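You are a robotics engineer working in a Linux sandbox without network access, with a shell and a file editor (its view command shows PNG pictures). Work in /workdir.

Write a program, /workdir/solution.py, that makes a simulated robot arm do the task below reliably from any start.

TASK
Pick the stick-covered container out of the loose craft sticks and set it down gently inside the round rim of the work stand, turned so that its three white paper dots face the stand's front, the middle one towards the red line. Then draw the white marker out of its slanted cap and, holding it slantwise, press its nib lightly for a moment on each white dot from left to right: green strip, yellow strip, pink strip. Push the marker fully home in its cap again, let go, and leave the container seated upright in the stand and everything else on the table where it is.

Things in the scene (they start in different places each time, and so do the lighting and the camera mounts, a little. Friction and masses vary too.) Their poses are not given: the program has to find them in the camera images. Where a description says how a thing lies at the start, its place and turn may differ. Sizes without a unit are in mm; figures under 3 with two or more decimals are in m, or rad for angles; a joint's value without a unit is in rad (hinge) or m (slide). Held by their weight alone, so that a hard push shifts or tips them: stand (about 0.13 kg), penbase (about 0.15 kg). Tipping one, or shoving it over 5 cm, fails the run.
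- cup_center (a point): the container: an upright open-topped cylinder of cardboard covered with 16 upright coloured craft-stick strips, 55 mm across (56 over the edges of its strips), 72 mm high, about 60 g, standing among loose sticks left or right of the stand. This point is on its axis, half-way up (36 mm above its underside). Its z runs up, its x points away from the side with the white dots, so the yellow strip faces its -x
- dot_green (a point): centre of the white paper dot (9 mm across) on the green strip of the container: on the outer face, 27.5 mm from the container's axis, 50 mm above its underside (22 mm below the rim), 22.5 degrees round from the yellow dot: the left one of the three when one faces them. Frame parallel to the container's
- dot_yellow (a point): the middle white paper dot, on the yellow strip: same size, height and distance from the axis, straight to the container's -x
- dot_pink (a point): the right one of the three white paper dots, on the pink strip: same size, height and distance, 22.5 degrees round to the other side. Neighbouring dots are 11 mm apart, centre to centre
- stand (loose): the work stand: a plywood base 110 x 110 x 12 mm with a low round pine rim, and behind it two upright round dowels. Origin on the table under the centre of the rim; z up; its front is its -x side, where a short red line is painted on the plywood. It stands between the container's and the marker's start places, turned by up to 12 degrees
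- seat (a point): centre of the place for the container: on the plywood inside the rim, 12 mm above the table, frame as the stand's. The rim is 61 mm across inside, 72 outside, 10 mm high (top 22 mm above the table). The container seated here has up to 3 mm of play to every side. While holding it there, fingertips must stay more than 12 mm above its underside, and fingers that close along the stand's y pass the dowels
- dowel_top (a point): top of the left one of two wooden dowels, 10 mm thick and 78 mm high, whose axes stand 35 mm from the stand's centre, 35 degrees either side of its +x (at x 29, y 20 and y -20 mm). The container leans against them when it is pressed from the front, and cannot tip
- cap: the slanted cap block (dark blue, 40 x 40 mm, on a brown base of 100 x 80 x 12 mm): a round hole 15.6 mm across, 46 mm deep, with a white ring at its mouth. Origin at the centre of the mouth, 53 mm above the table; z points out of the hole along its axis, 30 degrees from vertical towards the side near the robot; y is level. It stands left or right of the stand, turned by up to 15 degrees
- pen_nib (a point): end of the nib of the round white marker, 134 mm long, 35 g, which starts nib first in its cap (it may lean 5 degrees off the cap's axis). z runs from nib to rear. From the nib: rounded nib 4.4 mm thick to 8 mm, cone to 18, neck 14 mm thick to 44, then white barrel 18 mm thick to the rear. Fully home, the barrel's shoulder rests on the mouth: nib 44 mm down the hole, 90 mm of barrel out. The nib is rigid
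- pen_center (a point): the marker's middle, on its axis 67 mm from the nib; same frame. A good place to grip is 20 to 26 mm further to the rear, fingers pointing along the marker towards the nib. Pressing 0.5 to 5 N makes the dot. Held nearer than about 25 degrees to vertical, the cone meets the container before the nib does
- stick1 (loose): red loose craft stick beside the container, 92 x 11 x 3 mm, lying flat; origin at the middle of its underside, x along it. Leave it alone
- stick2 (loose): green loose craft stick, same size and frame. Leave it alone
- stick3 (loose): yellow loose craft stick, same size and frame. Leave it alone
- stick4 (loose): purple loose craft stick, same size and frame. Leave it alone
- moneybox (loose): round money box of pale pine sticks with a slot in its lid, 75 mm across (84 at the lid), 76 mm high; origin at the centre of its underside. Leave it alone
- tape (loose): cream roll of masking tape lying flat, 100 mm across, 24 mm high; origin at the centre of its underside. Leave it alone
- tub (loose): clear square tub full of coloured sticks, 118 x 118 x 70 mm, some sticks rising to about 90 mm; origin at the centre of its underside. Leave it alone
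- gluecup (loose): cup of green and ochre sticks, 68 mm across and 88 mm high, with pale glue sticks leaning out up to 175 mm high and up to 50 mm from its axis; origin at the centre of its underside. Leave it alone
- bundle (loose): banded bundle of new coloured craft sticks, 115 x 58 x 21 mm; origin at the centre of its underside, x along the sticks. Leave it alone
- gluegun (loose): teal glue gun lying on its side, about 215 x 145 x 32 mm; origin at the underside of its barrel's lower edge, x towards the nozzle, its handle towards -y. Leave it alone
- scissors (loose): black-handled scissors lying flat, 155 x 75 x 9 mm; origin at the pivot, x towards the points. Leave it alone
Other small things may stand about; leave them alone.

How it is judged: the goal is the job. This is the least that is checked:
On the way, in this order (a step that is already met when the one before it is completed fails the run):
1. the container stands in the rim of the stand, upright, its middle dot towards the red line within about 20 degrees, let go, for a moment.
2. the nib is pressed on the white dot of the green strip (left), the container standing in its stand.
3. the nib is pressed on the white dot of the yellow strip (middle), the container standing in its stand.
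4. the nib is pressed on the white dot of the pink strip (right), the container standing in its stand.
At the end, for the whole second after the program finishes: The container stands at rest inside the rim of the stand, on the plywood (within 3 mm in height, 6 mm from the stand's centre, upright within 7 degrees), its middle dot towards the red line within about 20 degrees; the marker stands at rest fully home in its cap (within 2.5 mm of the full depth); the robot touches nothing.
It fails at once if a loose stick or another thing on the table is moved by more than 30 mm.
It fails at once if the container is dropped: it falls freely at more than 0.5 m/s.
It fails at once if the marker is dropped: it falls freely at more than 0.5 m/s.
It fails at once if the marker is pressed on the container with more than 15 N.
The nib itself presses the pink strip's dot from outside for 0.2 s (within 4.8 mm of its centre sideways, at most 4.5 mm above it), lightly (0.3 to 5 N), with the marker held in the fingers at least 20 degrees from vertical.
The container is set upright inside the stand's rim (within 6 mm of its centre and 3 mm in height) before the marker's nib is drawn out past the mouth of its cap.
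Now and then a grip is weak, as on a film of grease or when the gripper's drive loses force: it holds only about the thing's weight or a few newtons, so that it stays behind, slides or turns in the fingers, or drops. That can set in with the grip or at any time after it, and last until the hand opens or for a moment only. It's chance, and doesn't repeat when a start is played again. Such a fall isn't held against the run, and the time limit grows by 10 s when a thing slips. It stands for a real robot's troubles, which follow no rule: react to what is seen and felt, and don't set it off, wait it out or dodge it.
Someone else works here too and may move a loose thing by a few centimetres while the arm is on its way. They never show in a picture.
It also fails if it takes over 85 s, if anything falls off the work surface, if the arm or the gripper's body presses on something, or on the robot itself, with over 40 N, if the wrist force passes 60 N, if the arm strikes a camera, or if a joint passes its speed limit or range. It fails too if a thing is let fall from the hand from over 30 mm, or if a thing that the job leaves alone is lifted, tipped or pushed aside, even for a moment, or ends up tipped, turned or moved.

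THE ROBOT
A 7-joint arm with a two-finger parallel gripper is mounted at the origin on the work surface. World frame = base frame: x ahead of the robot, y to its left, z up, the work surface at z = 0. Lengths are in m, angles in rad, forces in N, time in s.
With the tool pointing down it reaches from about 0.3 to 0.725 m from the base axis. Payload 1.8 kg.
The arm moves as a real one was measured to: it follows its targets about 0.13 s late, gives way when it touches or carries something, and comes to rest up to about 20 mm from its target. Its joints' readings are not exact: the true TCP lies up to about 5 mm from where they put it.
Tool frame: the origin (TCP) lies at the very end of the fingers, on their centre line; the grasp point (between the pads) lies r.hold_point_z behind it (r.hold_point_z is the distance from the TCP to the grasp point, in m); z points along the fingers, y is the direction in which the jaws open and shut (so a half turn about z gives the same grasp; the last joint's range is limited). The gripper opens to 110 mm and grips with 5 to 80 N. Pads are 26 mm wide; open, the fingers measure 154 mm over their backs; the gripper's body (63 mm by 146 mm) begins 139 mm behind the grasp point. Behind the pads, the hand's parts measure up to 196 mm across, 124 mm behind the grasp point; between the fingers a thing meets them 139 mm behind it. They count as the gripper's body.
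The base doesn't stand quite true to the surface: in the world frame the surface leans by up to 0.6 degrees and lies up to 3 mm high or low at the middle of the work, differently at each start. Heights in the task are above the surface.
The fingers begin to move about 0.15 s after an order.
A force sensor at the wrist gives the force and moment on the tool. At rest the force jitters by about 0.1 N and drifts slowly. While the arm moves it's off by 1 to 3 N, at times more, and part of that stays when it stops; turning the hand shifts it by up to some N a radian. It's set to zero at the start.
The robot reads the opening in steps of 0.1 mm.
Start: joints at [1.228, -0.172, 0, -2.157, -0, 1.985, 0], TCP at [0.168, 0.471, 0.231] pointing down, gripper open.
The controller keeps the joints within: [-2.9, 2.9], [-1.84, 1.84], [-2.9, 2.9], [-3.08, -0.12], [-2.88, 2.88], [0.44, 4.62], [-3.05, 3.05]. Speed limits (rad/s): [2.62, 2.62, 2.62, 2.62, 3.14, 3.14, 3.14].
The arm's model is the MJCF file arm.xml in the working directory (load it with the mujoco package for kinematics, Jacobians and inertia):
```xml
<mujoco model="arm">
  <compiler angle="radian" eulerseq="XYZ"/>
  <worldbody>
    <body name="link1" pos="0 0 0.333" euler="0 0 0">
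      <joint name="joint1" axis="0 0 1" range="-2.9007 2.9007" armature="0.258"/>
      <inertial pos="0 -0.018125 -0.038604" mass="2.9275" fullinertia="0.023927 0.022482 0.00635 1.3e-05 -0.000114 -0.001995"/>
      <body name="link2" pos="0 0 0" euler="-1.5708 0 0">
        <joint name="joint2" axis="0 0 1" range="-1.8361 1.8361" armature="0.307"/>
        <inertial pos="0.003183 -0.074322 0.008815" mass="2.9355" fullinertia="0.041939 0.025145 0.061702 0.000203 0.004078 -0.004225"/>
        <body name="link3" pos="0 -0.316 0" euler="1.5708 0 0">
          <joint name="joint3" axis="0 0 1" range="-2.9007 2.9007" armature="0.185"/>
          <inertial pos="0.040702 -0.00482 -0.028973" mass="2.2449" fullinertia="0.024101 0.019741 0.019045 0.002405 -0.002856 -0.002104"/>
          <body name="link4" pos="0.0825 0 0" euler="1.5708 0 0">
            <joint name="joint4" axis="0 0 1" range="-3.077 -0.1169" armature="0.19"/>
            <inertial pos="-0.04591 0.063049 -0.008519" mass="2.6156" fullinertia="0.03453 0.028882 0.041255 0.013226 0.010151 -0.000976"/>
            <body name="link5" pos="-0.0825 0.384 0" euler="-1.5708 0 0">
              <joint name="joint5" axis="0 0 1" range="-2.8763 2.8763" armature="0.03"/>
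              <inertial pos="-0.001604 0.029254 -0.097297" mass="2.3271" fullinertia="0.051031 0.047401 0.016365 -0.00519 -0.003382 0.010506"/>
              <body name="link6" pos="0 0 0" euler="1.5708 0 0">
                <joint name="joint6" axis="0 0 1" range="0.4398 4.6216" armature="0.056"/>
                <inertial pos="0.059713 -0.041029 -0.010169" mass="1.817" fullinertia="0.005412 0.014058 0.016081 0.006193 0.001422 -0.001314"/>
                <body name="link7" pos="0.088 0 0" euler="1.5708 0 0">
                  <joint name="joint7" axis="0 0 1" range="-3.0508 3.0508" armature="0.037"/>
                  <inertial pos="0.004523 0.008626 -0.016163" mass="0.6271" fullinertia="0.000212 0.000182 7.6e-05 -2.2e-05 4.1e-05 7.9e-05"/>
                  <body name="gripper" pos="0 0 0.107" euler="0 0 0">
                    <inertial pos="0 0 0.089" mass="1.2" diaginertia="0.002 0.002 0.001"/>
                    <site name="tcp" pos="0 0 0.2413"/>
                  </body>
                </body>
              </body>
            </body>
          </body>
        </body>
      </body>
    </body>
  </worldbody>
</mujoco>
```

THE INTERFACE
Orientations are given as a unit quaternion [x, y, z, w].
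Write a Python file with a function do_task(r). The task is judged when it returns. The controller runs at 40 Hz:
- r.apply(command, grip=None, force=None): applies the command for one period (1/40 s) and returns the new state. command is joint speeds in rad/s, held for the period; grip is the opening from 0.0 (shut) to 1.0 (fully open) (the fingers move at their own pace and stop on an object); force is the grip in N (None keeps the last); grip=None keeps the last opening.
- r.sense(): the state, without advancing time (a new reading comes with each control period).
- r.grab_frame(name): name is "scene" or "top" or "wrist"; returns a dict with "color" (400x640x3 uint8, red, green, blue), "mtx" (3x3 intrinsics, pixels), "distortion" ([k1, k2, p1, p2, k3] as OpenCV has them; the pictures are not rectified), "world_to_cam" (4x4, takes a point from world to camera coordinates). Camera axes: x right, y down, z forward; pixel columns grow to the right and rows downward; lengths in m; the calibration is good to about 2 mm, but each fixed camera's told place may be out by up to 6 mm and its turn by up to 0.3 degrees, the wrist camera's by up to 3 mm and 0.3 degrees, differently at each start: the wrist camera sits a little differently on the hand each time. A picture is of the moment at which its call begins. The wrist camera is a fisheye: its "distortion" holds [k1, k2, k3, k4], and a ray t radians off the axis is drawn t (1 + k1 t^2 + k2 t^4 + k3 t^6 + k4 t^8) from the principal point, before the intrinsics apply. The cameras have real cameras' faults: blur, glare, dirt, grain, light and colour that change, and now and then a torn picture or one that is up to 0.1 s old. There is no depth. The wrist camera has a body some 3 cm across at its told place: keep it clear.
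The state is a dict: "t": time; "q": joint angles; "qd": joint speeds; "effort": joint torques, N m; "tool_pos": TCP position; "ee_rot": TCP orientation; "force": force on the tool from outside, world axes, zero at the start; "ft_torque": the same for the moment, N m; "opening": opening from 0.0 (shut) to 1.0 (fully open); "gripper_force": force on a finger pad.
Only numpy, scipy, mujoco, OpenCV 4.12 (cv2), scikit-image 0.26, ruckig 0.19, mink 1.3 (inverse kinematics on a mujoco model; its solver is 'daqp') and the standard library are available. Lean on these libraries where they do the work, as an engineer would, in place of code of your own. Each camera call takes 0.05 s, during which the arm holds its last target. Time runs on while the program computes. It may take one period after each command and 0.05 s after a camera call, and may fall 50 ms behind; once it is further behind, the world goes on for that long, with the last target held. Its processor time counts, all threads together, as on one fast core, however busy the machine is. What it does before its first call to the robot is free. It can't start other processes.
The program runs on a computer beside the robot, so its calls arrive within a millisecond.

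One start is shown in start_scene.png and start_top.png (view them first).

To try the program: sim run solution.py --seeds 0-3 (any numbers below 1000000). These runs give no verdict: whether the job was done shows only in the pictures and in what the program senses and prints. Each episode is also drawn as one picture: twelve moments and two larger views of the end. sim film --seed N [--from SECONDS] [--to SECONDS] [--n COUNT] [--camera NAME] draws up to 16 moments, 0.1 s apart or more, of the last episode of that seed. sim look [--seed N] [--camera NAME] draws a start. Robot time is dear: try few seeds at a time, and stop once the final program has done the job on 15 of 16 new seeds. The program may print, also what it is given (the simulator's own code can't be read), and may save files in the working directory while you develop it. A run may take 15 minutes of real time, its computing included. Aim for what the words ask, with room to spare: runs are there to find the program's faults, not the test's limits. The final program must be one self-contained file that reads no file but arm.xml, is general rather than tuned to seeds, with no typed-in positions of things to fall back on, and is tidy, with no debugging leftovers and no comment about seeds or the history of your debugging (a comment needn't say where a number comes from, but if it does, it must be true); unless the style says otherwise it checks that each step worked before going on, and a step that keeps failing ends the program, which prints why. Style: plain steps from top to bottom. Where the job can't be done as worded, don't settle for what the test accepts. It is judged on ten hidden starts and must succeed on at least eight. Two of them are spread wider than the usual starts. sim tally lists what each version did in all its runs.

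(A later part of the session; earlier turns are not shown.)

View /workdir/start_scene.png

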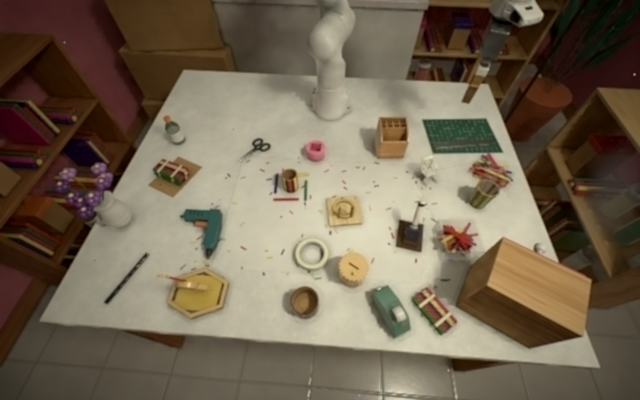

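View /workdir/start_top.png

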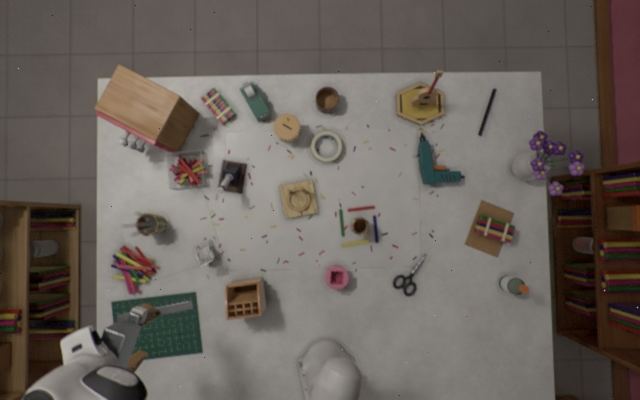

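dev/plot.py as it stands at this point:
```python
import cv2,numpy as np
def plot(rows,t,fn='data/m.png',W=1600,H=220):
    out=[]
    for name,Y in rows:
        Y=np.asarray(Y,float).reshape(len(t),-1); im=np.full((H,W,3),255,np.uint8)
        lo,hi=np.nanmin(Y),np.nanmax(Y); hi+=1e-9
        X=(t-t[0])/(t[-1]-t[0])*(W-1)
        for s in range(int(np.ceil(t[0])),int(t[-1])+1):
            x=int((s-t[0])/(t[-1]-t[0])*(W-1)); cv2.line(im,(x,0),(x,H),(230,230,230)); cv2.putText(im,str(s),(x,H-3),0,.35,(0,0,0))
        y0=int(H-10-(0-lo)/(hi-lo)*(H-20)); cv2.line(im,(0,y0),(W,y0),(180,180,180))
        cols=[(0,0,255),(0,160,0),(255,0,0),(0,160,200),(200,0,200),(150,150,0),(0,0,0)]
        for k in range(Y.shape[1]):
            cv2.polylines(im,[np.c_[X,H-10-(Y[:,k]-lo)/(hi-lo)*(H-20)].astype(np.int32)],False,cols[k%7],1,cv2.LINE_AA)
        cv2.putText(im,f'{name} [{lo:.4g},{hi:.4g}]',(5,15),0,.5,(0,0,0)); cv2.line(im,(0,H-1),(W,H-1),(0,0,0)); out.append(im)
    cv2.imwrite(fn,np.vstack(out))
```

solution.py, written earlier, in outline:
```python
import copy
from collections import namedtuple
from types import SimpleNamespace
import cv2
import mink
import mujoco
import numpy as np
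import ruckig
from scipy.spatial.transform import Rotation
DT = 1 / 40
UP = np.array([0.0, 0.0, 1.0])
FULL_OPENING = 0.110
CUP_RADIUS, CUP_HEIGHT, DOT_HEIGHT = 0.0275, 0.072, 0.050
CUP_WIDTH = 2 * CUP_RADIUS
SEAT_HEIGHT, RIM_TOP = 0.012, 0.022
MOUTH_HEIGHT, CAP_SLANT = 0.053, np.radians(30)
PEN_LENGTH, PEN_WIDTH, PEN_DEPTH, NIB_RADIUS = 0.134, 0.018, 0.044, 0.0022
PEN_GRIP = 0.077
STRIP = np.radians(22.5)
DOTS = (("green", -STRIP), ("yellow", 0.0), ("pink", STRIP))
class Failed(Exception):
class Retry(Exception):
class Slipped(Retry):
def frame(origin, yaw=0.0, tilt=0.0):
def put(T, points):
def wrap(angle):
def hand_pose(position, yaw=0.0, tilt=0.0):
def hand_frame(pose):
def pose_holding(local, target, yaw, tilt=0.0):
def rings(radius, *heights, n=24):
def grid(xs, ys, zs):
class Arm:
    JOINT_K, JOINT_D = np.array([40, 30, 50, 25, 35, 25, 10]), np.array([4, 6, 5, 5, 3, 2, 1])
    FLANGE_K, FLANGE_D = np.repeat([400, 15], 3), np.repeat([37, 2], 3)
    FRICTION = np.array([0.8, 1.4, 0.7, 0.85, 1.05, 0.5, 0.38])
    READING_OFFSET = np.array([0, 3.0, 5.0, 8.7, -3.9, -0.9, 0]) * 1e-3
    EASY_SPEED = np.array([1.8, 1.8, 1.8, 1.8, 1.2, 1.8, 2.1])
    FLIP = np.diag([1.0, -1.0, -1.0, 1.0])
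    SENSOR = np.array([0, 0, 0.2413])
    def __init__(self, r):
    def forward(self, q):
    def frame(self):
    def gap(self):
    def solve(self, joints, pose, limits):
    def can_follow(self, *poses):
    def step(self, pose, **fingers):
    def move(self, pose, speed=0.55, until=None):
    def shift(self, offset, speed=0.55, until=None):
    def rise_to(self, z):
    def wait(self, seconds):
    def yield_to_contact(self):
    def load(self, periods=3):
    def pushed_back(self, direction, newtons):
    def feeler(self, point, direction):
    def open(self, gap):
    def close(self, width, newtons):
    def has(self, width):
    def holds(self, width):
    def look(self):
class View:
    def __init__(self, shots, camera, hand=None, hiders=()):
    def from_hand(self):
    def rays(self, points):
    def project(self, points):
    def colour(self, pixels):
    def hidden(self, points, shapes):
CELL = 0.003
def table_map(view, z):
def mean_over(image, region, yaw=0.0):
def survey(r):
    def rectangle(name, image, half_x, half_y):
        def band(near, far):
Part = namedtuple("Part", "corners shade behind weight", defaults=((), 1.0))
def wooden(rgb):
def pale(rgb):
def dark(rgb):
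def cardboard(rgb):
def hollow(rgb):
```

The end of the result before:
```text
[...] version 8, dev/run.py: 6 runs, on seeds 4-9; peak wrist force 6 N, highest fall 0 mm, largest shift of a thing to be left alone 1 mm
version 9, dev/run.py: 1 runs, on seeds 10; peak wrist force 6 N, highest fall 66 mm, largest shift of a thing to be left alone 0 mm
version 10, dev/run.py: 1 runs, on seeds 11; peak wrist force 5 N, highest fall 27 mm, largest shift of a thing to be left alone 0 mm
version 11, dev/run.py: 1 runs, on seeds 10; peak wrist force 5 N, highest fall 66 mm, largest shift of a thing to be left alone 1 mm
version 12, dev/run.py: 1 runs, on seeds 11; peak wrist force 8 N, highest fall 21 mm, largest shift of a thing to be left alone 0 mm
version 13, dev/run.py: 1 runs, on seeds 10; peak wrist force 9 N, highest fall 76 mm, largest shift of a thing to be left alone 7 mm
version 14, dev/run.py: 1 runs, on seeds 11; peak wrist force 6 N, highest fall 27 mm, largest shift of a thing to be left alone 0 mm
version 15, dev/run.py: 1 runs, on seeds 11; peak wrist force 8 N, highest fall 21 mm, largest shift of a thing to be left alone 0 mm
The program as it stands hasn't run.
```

```bash
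cd /workdir && cat data/out.txt; cat dev/show.py; cat > dev/jam.py <<'E'
import sys;sys.path[:0]=['.','dev']
from show import *;from plot import plot
import solution as S, mujoco
L=load(sys.argv[1]);a,b=map(float,sys.argv[2:4]);st=[s for s in L['steps'] if a<=s[1]['t']<=b]
cap=[f for f in L['fits'] if f['model']=='cap_model' and L['views'][f['views'][0]]['t']<a+0.5][-1]['p']
print(cap)
R=S.mouth_frame(cap)[:3,:3]
g=lambda k:np.array([s[k] for _,s in st]);t=g('t');H=np.array([h for h,_ in st]);e=g('tool_pos')-H[:,:3]
P=(H[:,:3]-H[-1,:3])@R*1e3
F=(g('force')-np.median(g('force'),0))@R;M=(g('ft_torque')-np.median(g('ft_torque'),0))@R
plot([('pose',np.clip(P,-8,8)),('err',(e-np.median(e,0))@R*1e3),('F',F),('M',np.clip(M,-.3,.3))],t,'data/m.png',H=230)
E
```

```text
seed 11: ran (69.42 s, 1.09 s of it while the program computed)
  peaks (forces smoothed over 0.04 s; joint_speed as a share of its limit): {'wrist_N': 8.34, 'joint_speed': 0.75}
  printed:
      yaw 68 match 0.88 [ 0.6222  0.1175 -0.0055]
      t7.7 held [-0.0001  0.     -0.0263 -0.001  -0.0017] 0.0007
      down at [ 0.648  -0.0629 -0.0048]
      stand [ 0.6478 -0.0629 -0.0054 -0.1822]
      yaw -10 match 0.83 [ 0.648  -0.0647  0.0077]
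      t17.7 seated [ 0.6487 -0.0645 -0.0043 -0.1784 -0.0007 -0.0002] 0.2
      INJECT drop at [ 0.5775 -0.0389  0.098  -0.1819  0.    ]
      t30.1 press False dur 0.7 f -0.01 max 0.11 touch -3.7 end 0.8 side -0.1 z 0.3
    pressing the green dot: the grip on the marker has gone weak
      t30.6 nib in cap [ 0.0891  0.2554 -0.0419] [ 0.5214 -0.2993 -0.0049  0.0107] [-0.0007 -0.0003  0.0182  0.6724] stand [ 0.6489 -0.0635 -0.0043 -0.1819 -0.0011 -0.0001]
      t42.3 nib in cap [-0.1198  0.2353  0.0184] [ 0.5214 -0.2993 -0.0049  0.0107] [-0.0003  0.      0.0071  1.5708] stand [ 0.6489 -0.0635 -0.0043 -0.1819 -0.0011 -0.0001]
      t59.0 centre [  1.7  -0.1 -14.6] [  1.2  -0.3 -14.4]
      t62.6 centre [  1.7  -0.1 -14.4] [  0.9  -0.9 -14.6]
      t64.9 centre [  0.5  -0.7 -14.5] [  0.   -1.1 -14.4]
    pressing the green dot: the marker does not go into its cap
    Traceback (most recent call last):
      File "/workdir/dev/run.py", line 1292, in do_task
        try: _task(r)
             ~~~~~^^^
      File "/workdir/dev/run.py", line 1228, in do_task
        attempt(f"pressing the {colour} dot", lambda: press_dot(arm, scene, angle),
        ~~~~~~~^^^^^^^^^^^^^^^^^^^^^^^^^^^^^^^^^^^^^^^^^^^^^^^^^^^^^^^^^^^^^^^^^^^^
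      File "/workdir/dev/run.py", line 1209, in attempt
        recover(why)
        ~~~~~~~^^^^^
      File "/workdir/dev/run.py", line 1229, in <lambda>
        lambda why: renew_grip(arm, scene, why))
                    ~~~~~~~~~~^^^^^^^^^^^^^^^^^
      File "/workdir/dev/run.py", line 1190, in renew_grip
        push_marker_home(arm, scene)
        ~~~~~~~~~~~~~~~~^^^^^^^^^^^^
      File "/workdir/dev/run.py", line 1058, in push_marker_home
        to_height(0.008, 0.14)
        ~~~~~~~~~^^^^^^^^^^^^^
      File "/workdir/dev/run.py", line 1038, in to_height
        move_nib(arm, scene, put(mouth_frame(scene.cap), height * UP), scene.cap[3], CAP_SLANT, speed)
        ~~~~~~~~^^^^^^^^^^^^^^^^^^^^^^^^^^^^^^^^^^^^^^^^^^^^^^^^^^^^^^^^^^^^^^^^^^^^^^^^^^^^^^^^^^^^^^
      File "/workdir/dev/run.py", line 961, in move_nib
        return arm.move(pose_holding(nib_in_hand(scene), target, yaw, slant - scene.pen[3]), speed, until)
               ~~~~~~~~^^^^^^^^^^^^^^^^^^^^^^^^^^^^^^^^^^^^^^^^^^^^^^^^^^^^^^^^^^^^^^^^^^^^^^^^^^^^^^^^^^^
      File "/workdir/dev/run.py", line 189, in move
        self.step(start + share * change)
        ~~~~~~~~~^^^^^^^^^^^^^^^^^^^^^^^^
      File "/workdir/dev/run.py", line 1256, in _s
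        if self.state['t']>globals().get('TMAX',84.3): raise TimeoutError
                                                       ^^^^^^^^^^^^^^^^^^
    TimeoutError
    
      WEAK [36.2083 42.0489  4.7422] [50.0167 19.8776  0.4057] 1.55
      final [ 0.5204 -0.3038 -0.0049  0.0319]
      minq {'cup': 0.68, 'held_cup': 0.69, 'stand': 0.94, 'seated': 0.86, 'capped': 0.63, 'cap': 0.86, 'held_pen': 0.62, 'lying_pen': 0.77}
    LOG 22100748
seed 11 drawn, picture: /workdir/pics/film_28_11.png
1 run
import sys;sys.path[:0]=['.','dev']
import solution as S,pickle,cv2,numpy as np
np.set_printoptions(precision=4,suppress=True,linewidth=200)
def load(seed):
    L=pickle.load(open(f'data/s{seed}.pkl','rb'));V=[]
    for d in L['views']:
        v=S.View.__new__(S.View);v.__dict__.update(d);v.rgb=v.rgb.astype(np.float32);V.append(v)
    L['V']=V;return L
def draw(v,parts=None,txt='',Z=3,R=53,c=None):
    if parts:
        b,n,w=S.outline(v,parts,2.);px=v.project(b@S.corners(parts));d,s=S.find_edges(v,parts,w,px,n,2)
        if c is None: c=((px.max(0)+px.min(0))/2).round().astype(int)
    elif c is None: c=np.array([330,205])
    c=np.array(c)
    im=cv2.warpAffine(v.rgb[:,:,::-1].copy(),np.array([[Z,0,Z*(R-c[0])],[0,Z,Z*(R-c[1])]],float),(2*R*Z,2*R*Z),flags=cv2.INTER_CUBIC)
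    im=(im*min(2,235/np.percentile(im,98))).clip(0,255).astype(np.uint8)
    if parts:
      for a,b,e,f in zip(px,n,d,s):
        cv2.circle(im,tuple(((a-c+R)*Z).round().astype(int)),1,(0,255,0) if f>.2 and abs(e)<.7 else (255,0,255),-1)
    cv2.putText(im,txt,(3,14),0,.5,(255,0,0));return im
def sheet(tiles,n,fn='data/m.png'):
    tiles=tiles+[tiles[0]*0]*(-len(tiles)%n);cv2.imwrite(fn,np.vstack([np.hstack(tiles[i:i+n]) for i in range(0,len(tiles),n)]))
if __name__=='__main__':
    L=load(sys.argv[1]);T=[];lo,hi=(map(int,sys.argv[2:4]) if len(sys.argv)>2 else (0,99))
    for i,v in list(enumerate(L['V']))[lo:hi]:
        fs=[f for f in L['fits'] if i in f['views']]
        for m in dict.fromkeys(f['model'] for f in fs):
            g=[f for f in fs if f['model']==m];f=g[-1] if len(g[-1]['views'])>1 else max(g,key=lambda f:f['q']);v.hiders=f['hiders'][f['views'].index(i)];v.to_camera=f['cams'][f['views'].index(i)]
            T.append(draw(v,[S.Part(c,s and getattr(S,s),b,w) for c,s,b,w in f['parts']],f"{i} t{v.t:.1f} {f['model']} {f['q']:.2f}"))
        if not fs: T.append(draw(v,None,f'{i} t{v.t:.1f}'))
    sheet(T,6)
```

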